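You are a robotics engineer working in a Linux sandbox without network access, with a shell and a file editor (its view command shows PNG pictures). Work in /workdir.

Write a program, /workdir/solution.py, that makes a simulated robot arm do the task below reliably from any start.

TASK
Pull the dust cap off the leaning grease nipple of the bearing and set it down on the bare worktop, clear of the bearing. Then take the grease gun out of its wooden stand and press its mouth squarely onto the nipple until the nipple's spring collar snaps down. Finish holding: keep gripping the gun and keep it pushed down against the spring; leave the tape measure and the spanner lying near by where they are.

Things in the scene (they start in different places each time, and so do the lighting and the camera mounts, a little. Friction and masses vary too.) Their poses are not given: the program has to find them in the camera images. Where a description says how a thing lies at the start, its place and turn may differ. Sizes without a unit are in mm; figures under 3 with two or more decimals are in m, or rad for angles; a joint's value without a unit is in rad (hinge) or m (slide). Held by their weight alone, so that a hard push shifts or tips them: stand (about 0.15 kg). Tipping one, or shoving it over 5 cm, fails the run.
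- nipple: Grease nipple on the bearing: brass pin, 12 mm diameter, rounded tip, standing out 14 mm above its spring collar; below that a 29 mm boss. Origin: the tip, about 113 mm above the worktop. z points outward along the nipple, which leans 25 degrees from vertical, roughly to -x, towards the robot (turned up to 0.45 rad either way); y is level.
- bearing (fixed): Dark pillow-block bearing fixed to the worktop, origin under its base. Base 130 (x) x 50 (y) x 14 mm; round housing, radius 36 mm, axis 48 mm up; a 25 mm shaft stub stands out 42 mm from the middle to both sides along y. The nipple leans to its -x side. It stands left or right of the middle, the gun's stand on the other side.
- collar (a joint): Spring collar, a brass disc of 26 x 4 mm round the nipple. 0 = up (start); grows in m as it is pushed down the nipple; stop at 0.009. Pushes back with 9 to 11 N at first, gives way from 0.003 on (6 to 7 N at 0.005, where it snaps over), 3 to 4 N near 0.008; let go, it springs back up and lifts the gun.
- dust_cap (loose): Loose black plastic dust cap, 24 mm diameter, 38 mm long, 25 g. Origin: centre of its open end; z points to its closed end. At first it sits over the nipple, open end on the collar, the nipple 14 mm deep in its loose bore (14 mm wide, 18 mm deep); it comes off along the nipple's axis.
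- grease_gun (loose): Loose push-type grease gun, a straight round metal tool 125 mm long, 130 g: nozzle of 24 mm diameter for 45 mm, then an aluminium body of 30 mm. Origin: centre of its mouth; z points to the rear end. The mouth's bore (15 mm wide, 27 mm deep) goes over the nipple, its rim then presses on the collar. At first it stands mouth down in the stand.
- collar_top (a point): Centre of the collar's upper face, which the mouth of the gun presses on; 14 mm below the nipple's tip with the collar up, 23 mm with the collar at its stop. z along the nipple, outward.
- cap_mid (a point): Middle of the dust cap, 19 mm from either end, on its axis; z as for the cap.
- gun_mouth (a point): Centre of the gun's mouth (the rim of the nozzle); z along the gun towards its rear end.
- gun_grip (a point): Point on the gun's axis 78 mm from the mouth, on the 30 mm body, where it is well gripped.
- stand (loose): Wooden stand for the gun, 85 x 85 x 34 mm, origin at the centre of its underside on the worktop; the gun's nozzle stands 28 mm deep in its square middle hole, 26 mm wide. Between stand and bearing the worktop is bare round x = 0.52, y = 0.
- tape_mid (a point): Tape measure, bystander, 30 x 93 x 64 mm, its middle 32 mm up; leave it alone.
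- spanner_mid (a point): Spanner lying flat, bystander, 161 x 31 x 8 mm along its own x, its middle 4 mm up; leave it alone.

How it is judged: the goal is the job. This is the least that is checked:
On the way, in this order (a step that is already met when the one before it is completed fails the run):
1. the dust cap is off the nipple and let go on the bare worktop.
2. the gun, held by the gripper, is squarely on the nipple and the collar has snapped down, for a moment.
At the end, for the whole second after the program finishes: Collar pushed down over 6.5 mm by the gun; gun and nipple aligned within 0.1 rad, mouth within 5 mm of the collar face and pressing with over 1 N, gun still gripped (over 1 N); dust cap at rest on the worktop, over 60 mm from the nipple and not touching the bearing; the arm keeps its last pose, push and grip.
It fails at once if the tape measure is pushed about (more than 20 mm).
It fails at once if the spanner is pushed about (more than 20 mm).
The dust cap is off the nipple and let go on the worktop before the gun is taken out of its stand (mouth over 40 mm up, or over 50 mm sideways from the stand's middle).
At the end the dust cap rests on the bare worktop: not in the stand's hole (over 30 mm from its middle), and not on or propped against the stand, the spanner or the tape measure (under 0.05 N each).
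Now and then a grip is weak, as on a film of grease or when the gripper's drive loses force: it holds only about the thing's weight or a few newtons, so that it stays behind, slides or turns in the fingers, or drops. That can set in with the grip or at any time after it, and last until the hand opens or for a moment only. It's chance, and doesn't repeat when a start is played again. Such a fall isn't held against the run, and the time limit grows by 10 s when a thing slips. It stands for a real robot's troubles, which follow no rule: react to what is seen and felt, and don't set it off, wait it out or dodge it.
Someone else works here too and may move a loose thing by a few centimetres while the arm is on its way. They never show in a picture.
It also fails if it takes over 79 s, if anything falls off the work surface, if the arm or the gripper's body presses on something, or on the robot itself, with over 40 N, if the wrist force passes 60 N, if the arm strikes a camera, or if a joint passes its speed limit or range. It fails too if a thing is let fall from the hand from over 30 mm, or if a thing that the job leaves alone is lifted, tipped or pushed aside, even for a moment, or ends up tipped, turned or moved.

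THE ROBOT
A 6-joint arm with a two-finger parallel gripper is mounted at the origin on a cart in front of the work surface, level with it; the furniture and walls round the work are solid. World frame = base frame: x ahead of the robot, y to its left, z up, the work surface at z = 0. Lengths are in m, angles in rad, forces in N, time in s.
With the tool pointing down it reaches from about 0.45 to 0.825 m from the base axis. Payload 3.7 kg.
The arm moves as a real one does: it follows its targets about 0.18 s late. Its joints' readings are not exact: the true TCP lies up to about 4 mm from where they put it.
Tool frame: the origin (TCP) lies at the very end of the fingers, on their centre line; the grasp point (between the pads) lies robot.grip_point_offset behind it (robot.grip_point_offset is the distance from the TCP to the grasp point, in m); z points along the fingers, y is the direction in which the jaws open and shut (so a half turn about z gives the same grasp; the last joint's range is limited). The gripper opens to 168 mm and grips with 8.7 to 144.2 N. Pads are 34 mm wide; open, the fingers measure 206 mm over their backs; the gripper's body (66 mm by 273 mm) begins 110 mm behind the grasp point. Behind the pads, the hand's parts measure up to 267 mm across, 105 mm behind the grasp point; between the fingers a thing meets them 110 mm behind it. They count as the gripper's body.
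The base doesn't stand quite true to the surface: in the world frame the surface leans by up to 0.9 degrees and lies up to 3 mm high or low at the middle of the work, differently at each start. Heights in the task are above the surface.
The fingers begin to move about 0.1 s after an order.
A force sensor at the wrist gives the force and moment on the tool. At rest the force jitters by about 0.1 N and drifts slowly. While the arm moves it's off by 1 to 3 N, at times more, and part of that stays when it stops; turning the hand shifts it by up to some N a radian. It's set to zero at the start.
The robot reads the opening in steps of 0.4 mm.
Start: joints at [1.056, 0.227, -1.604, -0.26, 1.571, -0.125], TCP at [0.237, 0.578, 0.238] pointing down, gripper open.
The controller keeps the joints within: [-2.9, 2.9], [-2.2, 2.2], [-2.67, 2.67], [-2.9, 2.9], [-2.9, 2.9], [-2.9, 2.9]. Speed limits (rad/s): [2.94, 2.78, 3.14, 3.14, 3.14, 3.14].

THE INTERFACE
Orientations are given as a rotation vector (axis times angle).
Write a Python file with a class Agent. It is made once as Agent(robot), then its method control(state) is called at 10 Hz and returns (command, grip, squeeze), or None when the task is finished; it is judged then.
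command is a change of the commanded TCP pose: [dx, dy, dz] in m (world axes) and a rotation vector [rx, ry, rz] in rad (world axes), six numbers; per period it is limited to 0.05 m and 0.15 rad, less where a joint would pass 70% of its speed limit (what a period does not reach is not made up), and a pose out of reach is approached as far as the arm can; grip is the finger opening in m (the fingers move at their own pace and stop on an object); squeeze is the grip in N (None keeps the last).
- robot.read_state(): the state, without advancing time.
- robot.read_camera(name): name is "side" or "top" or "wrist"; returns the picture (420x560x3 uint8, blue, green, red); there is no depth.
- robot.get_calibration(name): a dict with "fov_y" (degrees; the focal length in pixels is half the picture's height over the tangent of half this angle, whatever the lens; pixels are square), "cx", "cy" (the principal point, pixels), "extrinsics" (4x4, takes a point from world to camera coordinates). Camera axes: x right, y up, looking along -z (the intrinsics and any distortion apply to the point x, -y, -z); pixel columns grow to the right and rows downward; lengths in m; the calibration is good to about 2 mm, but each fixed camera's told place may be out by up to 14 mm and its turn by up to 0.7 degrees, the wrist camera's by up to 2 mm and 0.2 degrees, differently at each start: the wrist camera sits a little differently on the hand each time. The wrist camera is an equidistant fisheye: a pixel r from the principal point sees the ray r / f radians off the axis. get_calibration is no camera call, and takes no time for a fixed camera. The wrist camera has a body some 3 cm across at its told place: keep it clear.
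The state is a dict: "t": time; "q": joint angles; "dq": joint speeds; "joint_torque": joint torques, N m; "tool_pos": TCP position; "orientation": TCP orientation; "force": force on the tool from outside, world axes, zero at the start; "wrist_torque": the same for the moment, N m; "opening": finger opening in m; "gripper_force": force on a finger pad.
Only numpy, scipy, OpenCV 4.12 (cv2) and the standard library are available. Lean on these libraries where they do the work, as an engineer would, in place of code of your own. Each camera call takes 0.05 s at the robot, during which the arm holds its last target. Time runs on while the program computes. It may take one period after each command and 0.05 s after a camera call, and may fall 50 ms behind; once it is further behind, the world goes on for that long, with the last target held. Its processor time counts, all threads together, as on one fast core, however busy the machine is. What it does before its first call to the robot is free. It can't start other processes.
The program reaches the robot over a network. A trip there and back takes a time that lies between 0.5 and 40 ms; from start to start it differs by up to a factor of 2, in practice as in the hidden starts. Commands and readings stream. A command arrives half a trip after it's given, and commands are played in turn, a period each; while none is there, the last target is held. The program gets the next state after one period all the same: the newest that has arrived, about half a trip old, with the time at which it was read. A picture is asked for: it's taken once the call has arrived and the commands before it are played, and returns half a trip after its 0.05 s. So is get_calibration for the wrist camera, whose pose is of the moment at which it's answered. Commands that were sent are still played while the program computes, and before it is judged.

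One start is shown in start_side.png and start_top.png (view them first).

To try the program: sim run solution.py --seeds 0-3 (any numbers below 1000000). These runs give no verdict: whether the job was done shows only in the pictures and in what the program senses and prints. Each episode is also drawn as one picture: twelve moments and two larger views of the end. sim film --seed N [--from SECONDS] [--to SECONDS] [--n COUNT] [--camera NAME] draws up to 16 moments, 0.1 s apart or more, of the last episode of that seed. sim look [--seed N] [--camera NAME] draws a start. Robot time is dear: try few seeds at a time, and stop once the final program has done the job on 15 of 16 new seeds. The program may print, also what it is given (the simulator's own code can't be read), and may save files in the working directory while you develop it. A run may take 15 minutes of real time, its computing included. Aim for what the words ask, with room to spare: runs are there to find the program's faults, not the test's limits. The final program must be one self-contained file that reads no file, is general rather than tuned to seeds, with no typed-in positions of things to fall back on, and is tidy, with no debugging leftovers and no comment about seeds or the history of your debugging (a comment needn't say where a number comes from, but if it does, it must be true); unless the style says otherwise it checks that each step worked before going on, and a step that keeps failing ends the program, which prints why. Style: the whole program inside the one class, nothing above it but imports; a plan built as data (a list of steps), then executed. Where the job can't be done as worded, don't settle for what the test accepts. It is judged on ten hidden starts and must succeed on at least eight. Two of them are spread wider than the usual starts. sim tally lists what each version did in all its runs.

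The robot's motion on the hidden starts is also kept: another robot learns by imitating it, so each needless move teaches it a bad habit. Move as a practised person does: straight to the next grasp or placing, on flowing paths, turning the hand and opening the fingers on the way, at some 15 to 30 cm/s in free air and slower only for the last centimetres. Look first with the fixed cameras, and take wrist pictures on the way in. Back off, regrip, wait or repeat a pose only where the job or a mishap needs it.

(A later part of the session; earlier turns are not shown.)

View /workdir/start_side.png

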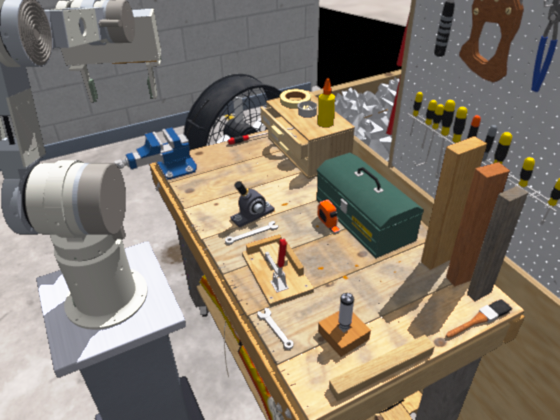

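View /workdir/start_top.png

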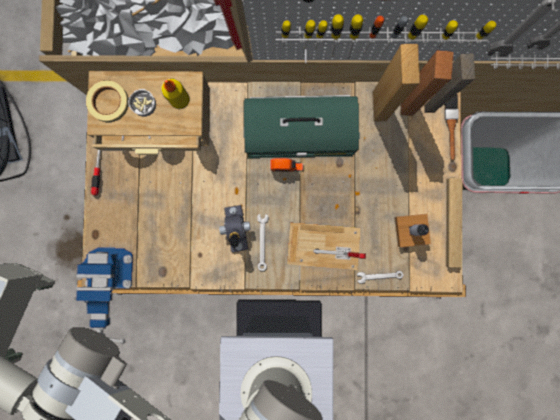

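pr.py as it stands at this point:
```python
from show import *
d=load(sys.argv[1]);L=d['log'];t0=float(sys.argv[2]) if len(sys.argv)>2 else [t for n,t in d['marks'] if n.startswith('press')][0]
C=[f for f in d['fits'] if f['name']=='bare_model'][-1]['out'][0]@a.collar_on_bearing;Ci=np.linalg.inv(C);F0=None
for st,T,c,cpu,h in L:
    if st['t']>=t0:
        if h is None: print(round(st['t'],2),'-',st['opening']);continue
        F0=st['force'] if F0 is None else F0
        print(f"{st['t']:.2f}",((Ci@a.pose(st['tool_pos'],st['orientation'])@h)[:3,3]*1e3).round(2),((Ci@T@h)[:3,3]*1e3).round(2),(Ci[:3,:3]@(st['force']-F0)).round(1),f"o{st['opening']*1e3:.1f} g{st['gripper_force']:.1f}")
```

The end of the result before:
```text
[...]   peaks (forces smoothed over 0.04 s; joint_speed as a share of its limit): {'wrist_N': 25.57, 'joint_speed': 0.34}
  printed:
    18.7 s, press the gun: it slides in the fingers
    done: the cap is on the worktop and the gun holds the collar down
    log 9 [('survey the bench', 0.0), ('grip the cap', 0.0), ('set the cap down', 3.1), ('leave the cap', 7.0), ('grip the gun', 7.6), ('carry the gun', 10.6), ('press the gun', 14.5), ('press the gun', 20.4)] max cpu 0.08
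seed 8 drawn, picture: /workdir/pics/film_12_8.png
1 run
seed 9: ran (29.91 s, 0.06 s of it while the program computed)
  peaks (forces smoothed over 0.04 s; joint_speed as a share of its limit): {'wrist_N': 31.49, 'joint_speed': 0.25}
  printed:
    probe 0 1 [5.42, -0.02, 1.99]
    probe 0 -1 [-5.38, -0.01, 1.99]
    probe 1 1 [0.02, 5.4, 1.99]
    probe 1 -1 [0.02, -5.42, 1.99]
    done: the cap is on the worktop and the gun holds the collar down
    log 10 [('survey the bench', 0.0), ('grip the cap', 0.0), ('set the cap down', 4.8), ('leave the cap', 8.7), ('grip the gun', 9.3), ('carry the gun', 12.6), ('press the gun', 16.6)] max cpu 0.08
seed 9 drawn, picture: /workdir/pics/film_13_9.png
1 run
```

```bash
cd /workdir; python3 pr.py 10 18.2 | awk 'NR%2==0' | cut -c1-90; python3 pr.py 8 | tail -20; python3 show.py 8 4 >o8; grep -v "^[4-9] .*stand" o8; cp a.png a0.png; python3 pr.py 9 17 
```

View /workdir/a0.png

View /workdir/pics/film_11_7.png

```text
18.38 [-0.08  0.01  6.36] [-0.62 -0.34  2.35] [-0.4  0.1  0. ] o29.5 g22.8
18.57 [-0.09  0.03  4.15] [-0.61 -0.34  1.25] [-0.   0.3 -0.2] o29.5 g22.8
18.77 [-0.33  0.17  2.11] [-0.61 -0.34  1.25] [-0.2  0.2 -0.2] o29.5 g22.8
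18.98 [-0.12  0.06  1.98] [-0.47 -0.61  1.25] [-0.2  0.3  0.2] o29.5 g22.8
19.18 [-0.09  0.04  1.99] [-0.2  -1.15  1.25] [-0.3 -0.1  0.2] o29.5 g22.8
19.38 [ 0.14 -0.2   1.88] [ 0.07 -1.68  1.25] [-0.   0.3 -0.4] o29.5 g22.8
19.57 [ 0.71 -0.69  1.94] [ 0.35 -2.22  1.25] [-0.2 -0.  -0.2] o29.5 g22.8
19.77 [ 0.83 -1.53  1.97] [ 0.62 -2.75  1.25] [-0.   0.3 -0. ] o29.5 g22.8
19.98 [ 1.   -2.26  1.99] [ 0.89 -3.29  1.25] [-0.4  0.5 -0.1] o29.5 g22.8
20.18 [ 1.23 -2.85  1.99] [ 1.16 -3.82  1.25] [-0.1  0.4 -0.5] o29.5 g22.8
20.38 [ 1.56 -3.32  1.99] [ 1.43 -4.35  1.25] [-0.6  0.6 -0.4] o29.5 g22.8
20.57 [ 1.87 -3.8   1.99] [ 1.71 -4.89  1.25] [-0.4  0.1  0. ] o29.5 g22.8
20.77 [ 2.16 -4.32  1.99] [ 1.98 -5.42  1.25] [-0.1  0.1 -0.4] o29.5 g22.8
20.98 [ 2.44 -4.84  1.99] [-0.61 -0.34  1.25] [ 0.3 -0.1 -0.2] o29.5 g22.8
21.18 [ 1.77 -4.24  1.78] [-0.61 -0.34  1.25] [-0.4 -0.4 -0.9] o29.5 g22.8
21.38 [ 0.36 -0.46  2.02] [-0.74 -0.08  1.25] [-0.2 -0.  -0.1] o29.5 g22.8
21.57 [0.09 0.   1.96] [-1.02  0.46  1.25] [-0.2  0.2 -0.5] o29.5 g22.8
21.77 [-0.27  0.52  1.95] [-1.29  0.99  1.25] [-0.4  0.2 -0.1] o29.5 g22.8
21.98 [-0.52  1.06  2.  ] [-1.56  1.53  1.25] [-0.4  0.3 -0.3] o29.5 g22.8
22.18 [-0.82  1.59  1.99] [-1.83  2.06  1.25] [-0.2  0.3 -0.3] o29.5 g22.8
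22.38 [-1.09  2.13  1.99] [-2.1   2.6   1.25] [-0.3  0.3 -0.2] o29.5 g22.8
22.57 [-1.37  2.65  1.99] [-2.38  3.13  1.25] [-0.1  0.2 -0.5] o29.5 g22.8
22.77 [-1.64  3.19  1.99] [-2.65  3.67  1.25] [-0.1  0.  -0.2] o29.5 g22.8
22.98 [-1.91  3.72  1.99] [-2.92  4.2   1.25] [-0.5  0.2 -0.5] o29.5 g22.8
23.18 [-2.18  4.26  1.99] [-3.19  4.74  1.25] [-0.5 -0.2 -0.1] o29.5 g22.8
23.38 [-2.45  4.79  1.99] [-0.61 -0.34  1.25] [-0.1  0.3 -0.2] o29.5 g22.8
23.57 [-1.77  4.19  2.21] [-0.61 -0.34  1.25] [-0.1  0.3  0.2] o29.5 g22.8
23.77 [-0.37  0.4   1.97] [-0.34 -0.21  1.25] [-0.2  0.  -0.7] o29.5 g22.8
23.98 [-0.09  0.04  2.  ] [0.19 0.06 1.25] [-0.4  0.1 -0.3] o29.5 g22.8
24.18 [ 0.37 -0.24  2.14] [0.73 0.34 1.25] [-0.4 -0.1 -0.3] o29.5 g22.8
24.38 [0.95 0.2  2.05] [1.26 0.61 1.25] [-0.1 -0.1 -0.4] o29.5 g22.8
24.57 [1.66 0.81 2.02] [1.8  0.88 1.25] [-0.1 -0.1 -0.7] o29.5 g22.8
24.77 [2.28 1.22 2.  ] [2.33 1.15 1.25] [ 0.2  0.3 -0.1] o29.5 g22.8
24.98 [2.84 1.53 2.  ] [2.87 1.42 1.25] [-0.3  0.2 -0. ] o29.5 g22.8
25.18 [3.26 1.69 1.99] [3.4  1.7  1.25] [-0.4  0.3 -0. ] o29.5 g22.8
25.38 [3.76 1.91 1.99] [3.94 1.97 1.25] [-0.5  0.5 -0.2] o29.5 g22.8
25.57 [4.28 2.17 1.99] [4.47 2.24 1.25] [-0.4 -0.2 -0.3] o29.5 g22.8
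25.77 [4.82 2.43 1.99] [-0.61 -0.34  1.25] [-0.3 -0.2 -0.3] o29.5 g22.8
25.98 [3.94 2.03 1.79] [-0.61 -0.34  1.25] [0.7 0.6 0.2] o29.5 g22.8
26.18 [-0.02 -0.01  1.68] [-0.87 -0.48  1.25] [-0.3  0.3 -0.5] o29.5 g22.8
26.38 [-0.01 -0.04  1.94] [-1.41 -0.75  1.25] [-0.1  0.4 -0.2] o29.5 g22.8
26.57 [-0.55 -0.24  1.94] [-1.94 -1.02  1.25] [-0.1  0.2 -0.4] o29.5 g22.8
26.77 [-1.08 -0.57  1.99] [-2.48 -1.3   1.25] [-0.5  0.4 -0.1] o29.5 g22.8
26.98 [-1.61 -0.84  1.99] [-3.01 -1.57  1.25] [-0.5  0.5  0. ] o29.5 g22.8
27.18 [-2.15 -1.11  1.99] [-3.55 -1.84  1.25] [-0.5  0.2 -0.1] o29.5 g22.8
27.38 [-2.68 -1.39  1.99] [-4.08 -2.11  1.25] [-0.2  0.2  0.3] o29.5 g22.8
27.57 [-3.22 -1.66  1.99] [-4.62 -2.39  1.25] [-0.   0.4 -0.1] o29.5 g22.8
27.77 [-3.75 -1.93  1.99] [-5.15 -2.66  1.25] [ 0.1  0.5 -0.5] o29.5 g22.8
27.98 [-4.29 -2.2   1.99] [-5.69 -2.93  1.25] [-0.3  0.1 -0.3] o29.5 g22.8
28.18 [-4.82 -2.47  1.99] [-0.61 -0.34  1.25] [-0.5 -0.1 -0.3] o29.5 g22.8
28.38 [-3.97 -2.08  2.18] [-0.61 -0.34  1.25] [-0.7 -0.  -0.3] o29.5 g22.8
28.57 [ 0.   -0.04  2.31] [-0.61 -0.34  1.25] [-0.3  0.3 -0.8] o29.5 g22.8
23.07 [-0.1  -0.74  5.08] [-1.84 -1.24  0.67] [-4.2 -1.1  1.6] o28.8 g80.0
23.17 [-0.29 -0.85  3.97] [-1.9  -1.25 -0.73] [-3.1 -0.9  1.4] o28.8 g80.0
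23.27 [-0.63 -0.98  2.5 ] [-1.91 -1.25 -2.13] [-1.4 -1.1  0.6] o28.8 g80.0
23.37 [-1.03 -1.34  1.28] [-1.97 -1.24 -3.53] [-0.2  2.5 11.2] o28.8 g80.0
23.47 [-1.3  -1.68  0.32] [-1.98 -1.18 -4.93] [-0.4  2.8 11.4] o28.8 g80.0
23.57 [-1.42 -1.68 -1.03] [-1.98 -1.11 -6.33] [ 1.   1.9 10.8] o29.2 g80.0
23.67 [-1.51 -1.67 -2.47] [-1.97 -1.05 -7.72] [1.9 0.1 9.2] o29.2 g80.0
23.77 [-1.54 -1.65 -3.9 ] [-1.95 -0.99 -7.82] [2.1 0.3 7.1] o29.2 g80.0
23.87 [-1.61 -1.48 -5.44] [-1.92 -0.96 -8.12] [ 1.3 -0.9  5. ] o29.2 g80.0
23.97 [-1.93 -0.84 -6.92] [-1.84 -1.02 -8.42] [ 0.5 -0.6  3.1] o29.2 g80.0
24.07 [-1.91 -0.7  -7.5 ] [-1.77 -1.1  -8.72] [-0.5 -1.   3.3] o28.8 g80.0
24.17 [-1.75 -0.78 -7.64] [-1.72 -1.18 -8.82] [-0.9  0.2  7.7] o28.8 g80.0
24.27 [-1.53 -1.01 -7.7 ] [-1.7  -1.21 -8.89] [-0.6  1.1 10.1] o28.8 g80.0
24.37 [-1.35 -1.29 -7.72] [-1.72 -1.21 -8.94] [-0.6  1.4 11.5] o28.8 g80.0
24.47 [-1.25 -1.47 -7.74] [-1.74 -1.18 -8.98] [-1.   1.3 12.2] o28.8 g80.0
24.57 [-1.2  -1.56 -7.75] [-1.77 -1.13 -9.02] [-0.7  1.5 12.5] o28.8 g80.0
24.67 [-1.2  -1.6  -7.75] [-1.81 -1.08 -9.06] [-0.8  1.6 12.8] o28.8 g80.0
24.77 [-1.18 -1.61 -7.76] [-1.84 -1.03 -9.09] [-1.1  2.  13. ] o28.8 g80.0
24.87 [-1.15 -1.64 -7.75] [-1.88 -0.97 -9.13] [-0.9  1.8 12.9] o28.8 g80.0
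24.97 [ 0.51 -0.8  -7.82] [-0.26 -0.14 -9.19] [-1.1  1.9 13.4] o28.8 g80.0
5 8.2 cap_model [655.4  37.9  17.9] [ 0.048 -0.999  0.   ] col  [0.21] [ 0.8 10.   2. ]
5 8.2 cap_model [578.5 -27.9   3.3] [ 0.016 -0.01   1.   ] col  [0.97] [0.7 0.3 1.9]
9 11.6 held_model [ 7.6  0.6 68.5] [-0.097 -0.001 -0.995] col  [1.   1.   0.56] [0.4 0.2 0.8]
10 13.2 held_model [ 7.3  1.7 67.9] [-0.101  0.002 -0.995] col  [0.22 0.15 0.06] [0.7 0.4 0.8]
10 13.2 held_model [-11.    1.2 102.1] [ 0.088  0.001 -0.996] col  [0.1   nan 0.33] [0.8 0.7 1.9]
10 13.2 bare_model [ 531.5 -301.2   -4.1] [-0.011 -0.018  1.   ] col [ 506.9 -310.1   96.1] [1. 1.] [2.4 2.5 2.7]
11 14.2 stand_model [528.6 183.2   0.7] [-0.    -0.014  1.   ] col  [0.   0.92] [0.2 2.1 2.1]
11 14.2 stand_model [528.7 186.   -2. ] [-0.001 -0.014  1.   ] col  [0.   0.93] [0.2 2.3 2.2]
11 14.2 gun_model [729.5 214.3  20.6] [-0.428 -0.904  0.007] col  [0.36 0.31] [1.5 2.6 1.9]
11 14.2 gun_model [ 608.8 -187.2   14.1] [-0.927  0.374  0.002] col  [1. 1.] [0.2 0.4 1.4]
12 15.2 gun_model [ 608.5 -187.5   12.2] [-0.927  0.369  0.059] col  [0.86 1.  ] [1.8 1.8 2.4]
13 15.6 gun_model [ 608.9 -187.6    8.2] [-0.926  0.372  0.063] col  [0.64 1.  ] [1.1 1.1 1.7]
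14 17.8 held_model [73.4  0.3 16.4] [-0.964  0.001 -0.265] col  [0.   0.95 1.  ] [0.2 0.1 0.9]
14 17.8 held_model [73.6  0.3 16.8] [-0.964  0.    -0.264] col  [0.08 0.89 0.98] [0.3 0.1 0.6]
14 17.8 bare_model [ 529.9 -303.3   -4. ] [-0.006 -0.019  1.   ] col [ 505.8 -312.3   96.3] [1.   0.99] [1.3 1.3 1.6]
15 19.1 held_model [73.4  0.4 16.7] [-0.964  0.002 -0.265] col  [0.   0.74 1.  ] [0.2 0.1 0.9]
15 19.1 held_model [73.1  0.4 18.4] [-0.958  0.002 -0.287] col  [ nan 0.78 0.98] [0.3 0.1 0.7]
15 19.1 bare_model [ 527.2 -301.2   -5.4] [-0.003 -0.022  1.   ] col [ 503.4 -310.5   94.9] [0.93 0.94] [1.1 1.1 1.4]
16 20.3 held_model [73.1  0.4 18.3] [-0.957  0.003 -0.289] col  [0.   0.74 0.79] [0.2 0.1 0.6]
16 20.3 held_model [73.1  0.4 17.5] [-0.953  0.002 -0.303] col  [ nan 0.74 0.78] [0.3 0.1 0.6]
16 20.3 bare_model [ 528.4 -301.    -5.3] [-0.001 -0.024  1.   ] col [ 504.8 -310.4   95. ] [0.62 0.89] [0.3 0.4 0.6]
17 25.0 held_model [73.5  0.3 17. ] [-0.954  0.006 -0.3  ] col  [0.   0.74 0.97] [0.2 0.1 0.6]
17 25.0 held_model [73.7  0.3 15.8] [-0.952  0.005 -0.305] col  [ nan 0.74 0.97] [0.3 0.1 0.6]
17.01 [ 0.59  0.06 -8.41] [ -1.21  -0.61 -12.25] [0. 0. 0.] o28.8 g80.0
17.11 [ 0.34 -0.06 -9.8 ] [ -1.26  -0.6  -12.55] [ 0.9  1.1 -1.4] o28.8 g80.0
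17.21 [ -0.25  -0.34 -10.95] [ -1.22  -0.55 -12.85] [-0.2  0.7 -2.5] o28.8 g80.0
17.31 [ -0.29  -0.31 -11.41] [ -1.18  -0.5  -12.91] [-1.6  0.   4.4] o28.8 g80.0
17.41 [ -0.08  -0.14 -11.5 ] [ -1.17  -0.48 -12.89] [-3.6 -0.4 11.1] o28.8 g80.0
17.51 [  0.27   0.08 -11.55] [ -1.21  -0.49 -12.96] [-0.6  1.   4.1] o29.9 g5.0
17.61 [  0.05   0.02 -11.82] [ -1.22  -0.5  -13.26] [-0.4  0.8 -0.3] o29.9 g2.2
17.71 [ -0.12  -0.04 -12.  ] [ -1.2   -0.49 -13.56] [-0.4  0.9 -0.6] o29.9 g2.1
17.81 [ -0.14  -0.04 -12.16] [ -1.18  -0.48 -13.86] [-0.5  0.7 -0.7] o29.9 g2.1
17.91 [ -0.27  -0.09 -12.47] [ -1.14  -0.47 -14.16] [-0.4  0.4 -0.5] o29.9 g2.1
18.01 [ -0.32  -0.09 -12.8 ] [ -1.09  -0.46 -14.46] [ 0.   0.6 -0.5] o29.9 g2.1
18.11 [ -0.35  -0.06 -13.13] [ -1.04  -0.45 -14.76] [ 0.3  0.4 -0.4] o29.9 g2.1
18.21 [ -0.34  -0.03 -13.43] [ -0.99  -0.44 -15.06] [ 0.2  0.5 -0.8] o29.9 g2.1
18.31 [ -0.32   0.   -13.73] [ -0.94  -0.44 -15.36] [ 0.4  0.3 -0.8] o29.9 g2.1
18.41 [ -0.29   0.03 -14.04] [ -0.9   -0.45 -15.66] [ 0.4  0.5 -1. ] o29.9 g2.1
18.51 [ -0.26   0.05 -14.34] [ -0.86  -0.46 -15.96] [ 0.2  0.4 -0.6] o29.9 g2.1
18.61 [ -0.23   0.06 -14.64] [ -0.82  -0.47 -16.26] [ 0.4  0.5 -0.6] o29.9 g2.1
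18.71 [ -0.2    0.07 -14.95] [ -0.82  -0.47 -16.26] [ 0.1  0.4 -0.8] o29.9 g2.1
18.81 [ -0.18   0.06 -15.25] [ -0.82  -0.47 -16.26] [ 0.2  0.4 -0.7] o29.9 g2.1
18.91 [ -0.59  -1.01 -12.34] [ -1.21  -1.51 -12.44] [-0.2  0.6 -0.8] o29.9 g2.1
19.09 [ -0.54  -0.98 -12.39] [ -1.21  -1.51 -10.8 ] [-0.2  0.8 -0.8] o29.9 g2.1
19.19 [ -0.54  -0.99 -12.39] [-1.21 -1.51 -8.59] [-0.   0.9 -0.8] o29.9 g2.1
19.29 [ -1.23  -1.45 -12.11] [-1.21 -1.51 -6.36] [ 0.2  0.7 -3.1] o29.9 g2.1
19.39 [ -1.7   -1.99 -10.76] [-1.21 -1.51 -4.58] [ 0.5  0.7 -2.3] o29.9 g2.1
19.49 [-1.28 -1.78 -8.33] [-1.21 -1.51 -3.8 ] [-0.5  1.8 -0.5] o29.9 g2.3
19.59 [-0.94 -1.42 -5.96] [-1.21 -1.51 -3.73] [-0.5  0.9 -6.3] o29.9 g2.1
19.69 [-0.84 -1.24 -4.35] [-1.21 -1.51 -3.73] [-0.6  1.  -5.4] o29.9 g2.2
19.79 [-0.66 -1.06 -3.49] [-1.21 -1.51 -3.73] [-0.6  0.2 -5.9] o29.9 g2.2
19.89 - 0.034034
19.99 - 0.035904
20.09 - 0.030667999999999997
20.19 - 0.028797999999999997
20.29 [-1.49 -1.39 -1.93] [-1.35 -1.28 -2.55] [-0.6  0.4 -5.8] o28.8 g79.9
20.48 [-1.49 -1.39 -1.91] [-0.67 -0.64 -2.55] [-0.9 -0.1 -6.1] o28.8 g79.9
20.57 [-1.09 -1.04 -1.57] [ 0.   -0.   -2.55] [-0.5  0.2 -6.5] o28.8 g79.9
20.68 [-0.02 -0.42 -1.22] [ 0.    0.06 -3.95] [-0.3  0.6 -6.3] o28.8 g79.9
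20.77 [ 0.38  0.16 -1.49] [-0.05  0.04 -5.35] [-0.5  0.4 -6.1] o28.8 g79.9
20.88 [ 0.71  0.65 -2.13] [-0.16 -0.06 -6.75] [-1.3  0.9  4. ] o28.8 g80.0
20.98 [ 0.82  0.74 -3.08] [-0.28 -0.17 -8.15] [-2.  -0.   5.3] o28.8 g80.0
21.07 [ 1.01  0.91 -4.18] [-0.44 -0.31 -9.55] [-2.6 -0.5  4.6] o28.8 g80.0
21.18 [ 1.26  1.12 -5.32] [ -0.46  -0.33 -10.95] [-3.  -2.8  3.7] o28.8 g80.0
21.27 [ 1.18  1.04 -6.72] [ -0.46  -0.33 -11.13] [-2.1 -2.2  1.8] o28.8 g80.0
21.38 [ 1.11  0.96 -8.13] [ -0.63  -0.47 -11.43] [-1.6 -0.9  0. ] o28.8 g80.0
21.48 [ 0.95  0.73 -9.34] [ -0.77  -0.59 -11.73] [-0.2  0.4 -1.8] o28.8 g80.0
21.57 [ 0.81  0.47 -9.99] [ -0.9   -0.66 -12.03] [ 0.   0.7 -2.7] o28.8 g79.9
21.68 [  0.57   0.21 -10.39] [ -0.98  -0.69 -12.33] [-0.1  0.7 -2.5] o28.8 g79.9
21.77 [  0.31   0.   -10.77] [ -1.03  -0.7  -12.63] [ 0.1  0.4 -2.7] o28.8 g79.9
21.88 [  0.17  -0.1  -11.11] [ -1.06  -0.69 -12.71] [-0.5  1.   2.7] o28.8 g80.0
21.98 [  0.39   0.06 -11.22] [ -1.12  -0.7  -12.71] [-2.5  0.2  9.9] o28.8 g80.0
22.07 [  0.53   0.17 -11.28] [ -1.21  -0.73 -12.64] [-4.  -0.3 15.1] o28.8 g80.0
22.18 [  0.58   0.2  -11.3 ] [ -1.3   -0.76 -12.55] [-4.5 -0.4 17.1] o28.8 g80.0
22.27 [  0.57   0.2  -11.31] [ -1.38  -0.79 -12.45] [-4.4 -0.3 18.2] o28.8 g80.0
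22.38 [  0.56   0.19 -11.32] [ -1.47  -0.83 -12.33] [-4.  -0.5 19.1] o28.8 g80.0
22.48 [  0.53   0.17 -11.33] [ -1.55  -0.85 -12.2 ] [-3.6 -0.2 20.5] o28.8 g80.0
22.57 [  0.51   0.15 -11.33] [ -1.63  -0.88 -12.07] [-3.4 -0.2 20.3] o28.8 g80.0
22.68 [  0.43   0.1  -11.29] [ -1.7  -0.9 -12. ] [-2.4  0.  16. ] o28.8 g80.0
22.77 [  0.35   0.03 -11.24] [ -1.76  -0.91 -11.97] [-1.6  0.2 12.1] o28.8 g80.0
22.88 [  0.27  -0.02 -11.2 ] [ -1.8   -0.91 -11.97] [-1.   0.6  9.1] o28.8 g80.0
22.98 [  0.21  -0.07 -11.18] [ -1.84  -0.9  -12.  ] [-0.2  0.7  7.5] o28.8 g80.0
23.07 [ -0.06  -0.45 -11.04] [ -2.08  -1.26 -11.88] [0.  0.8 7.1] o28.8 g80.0
```

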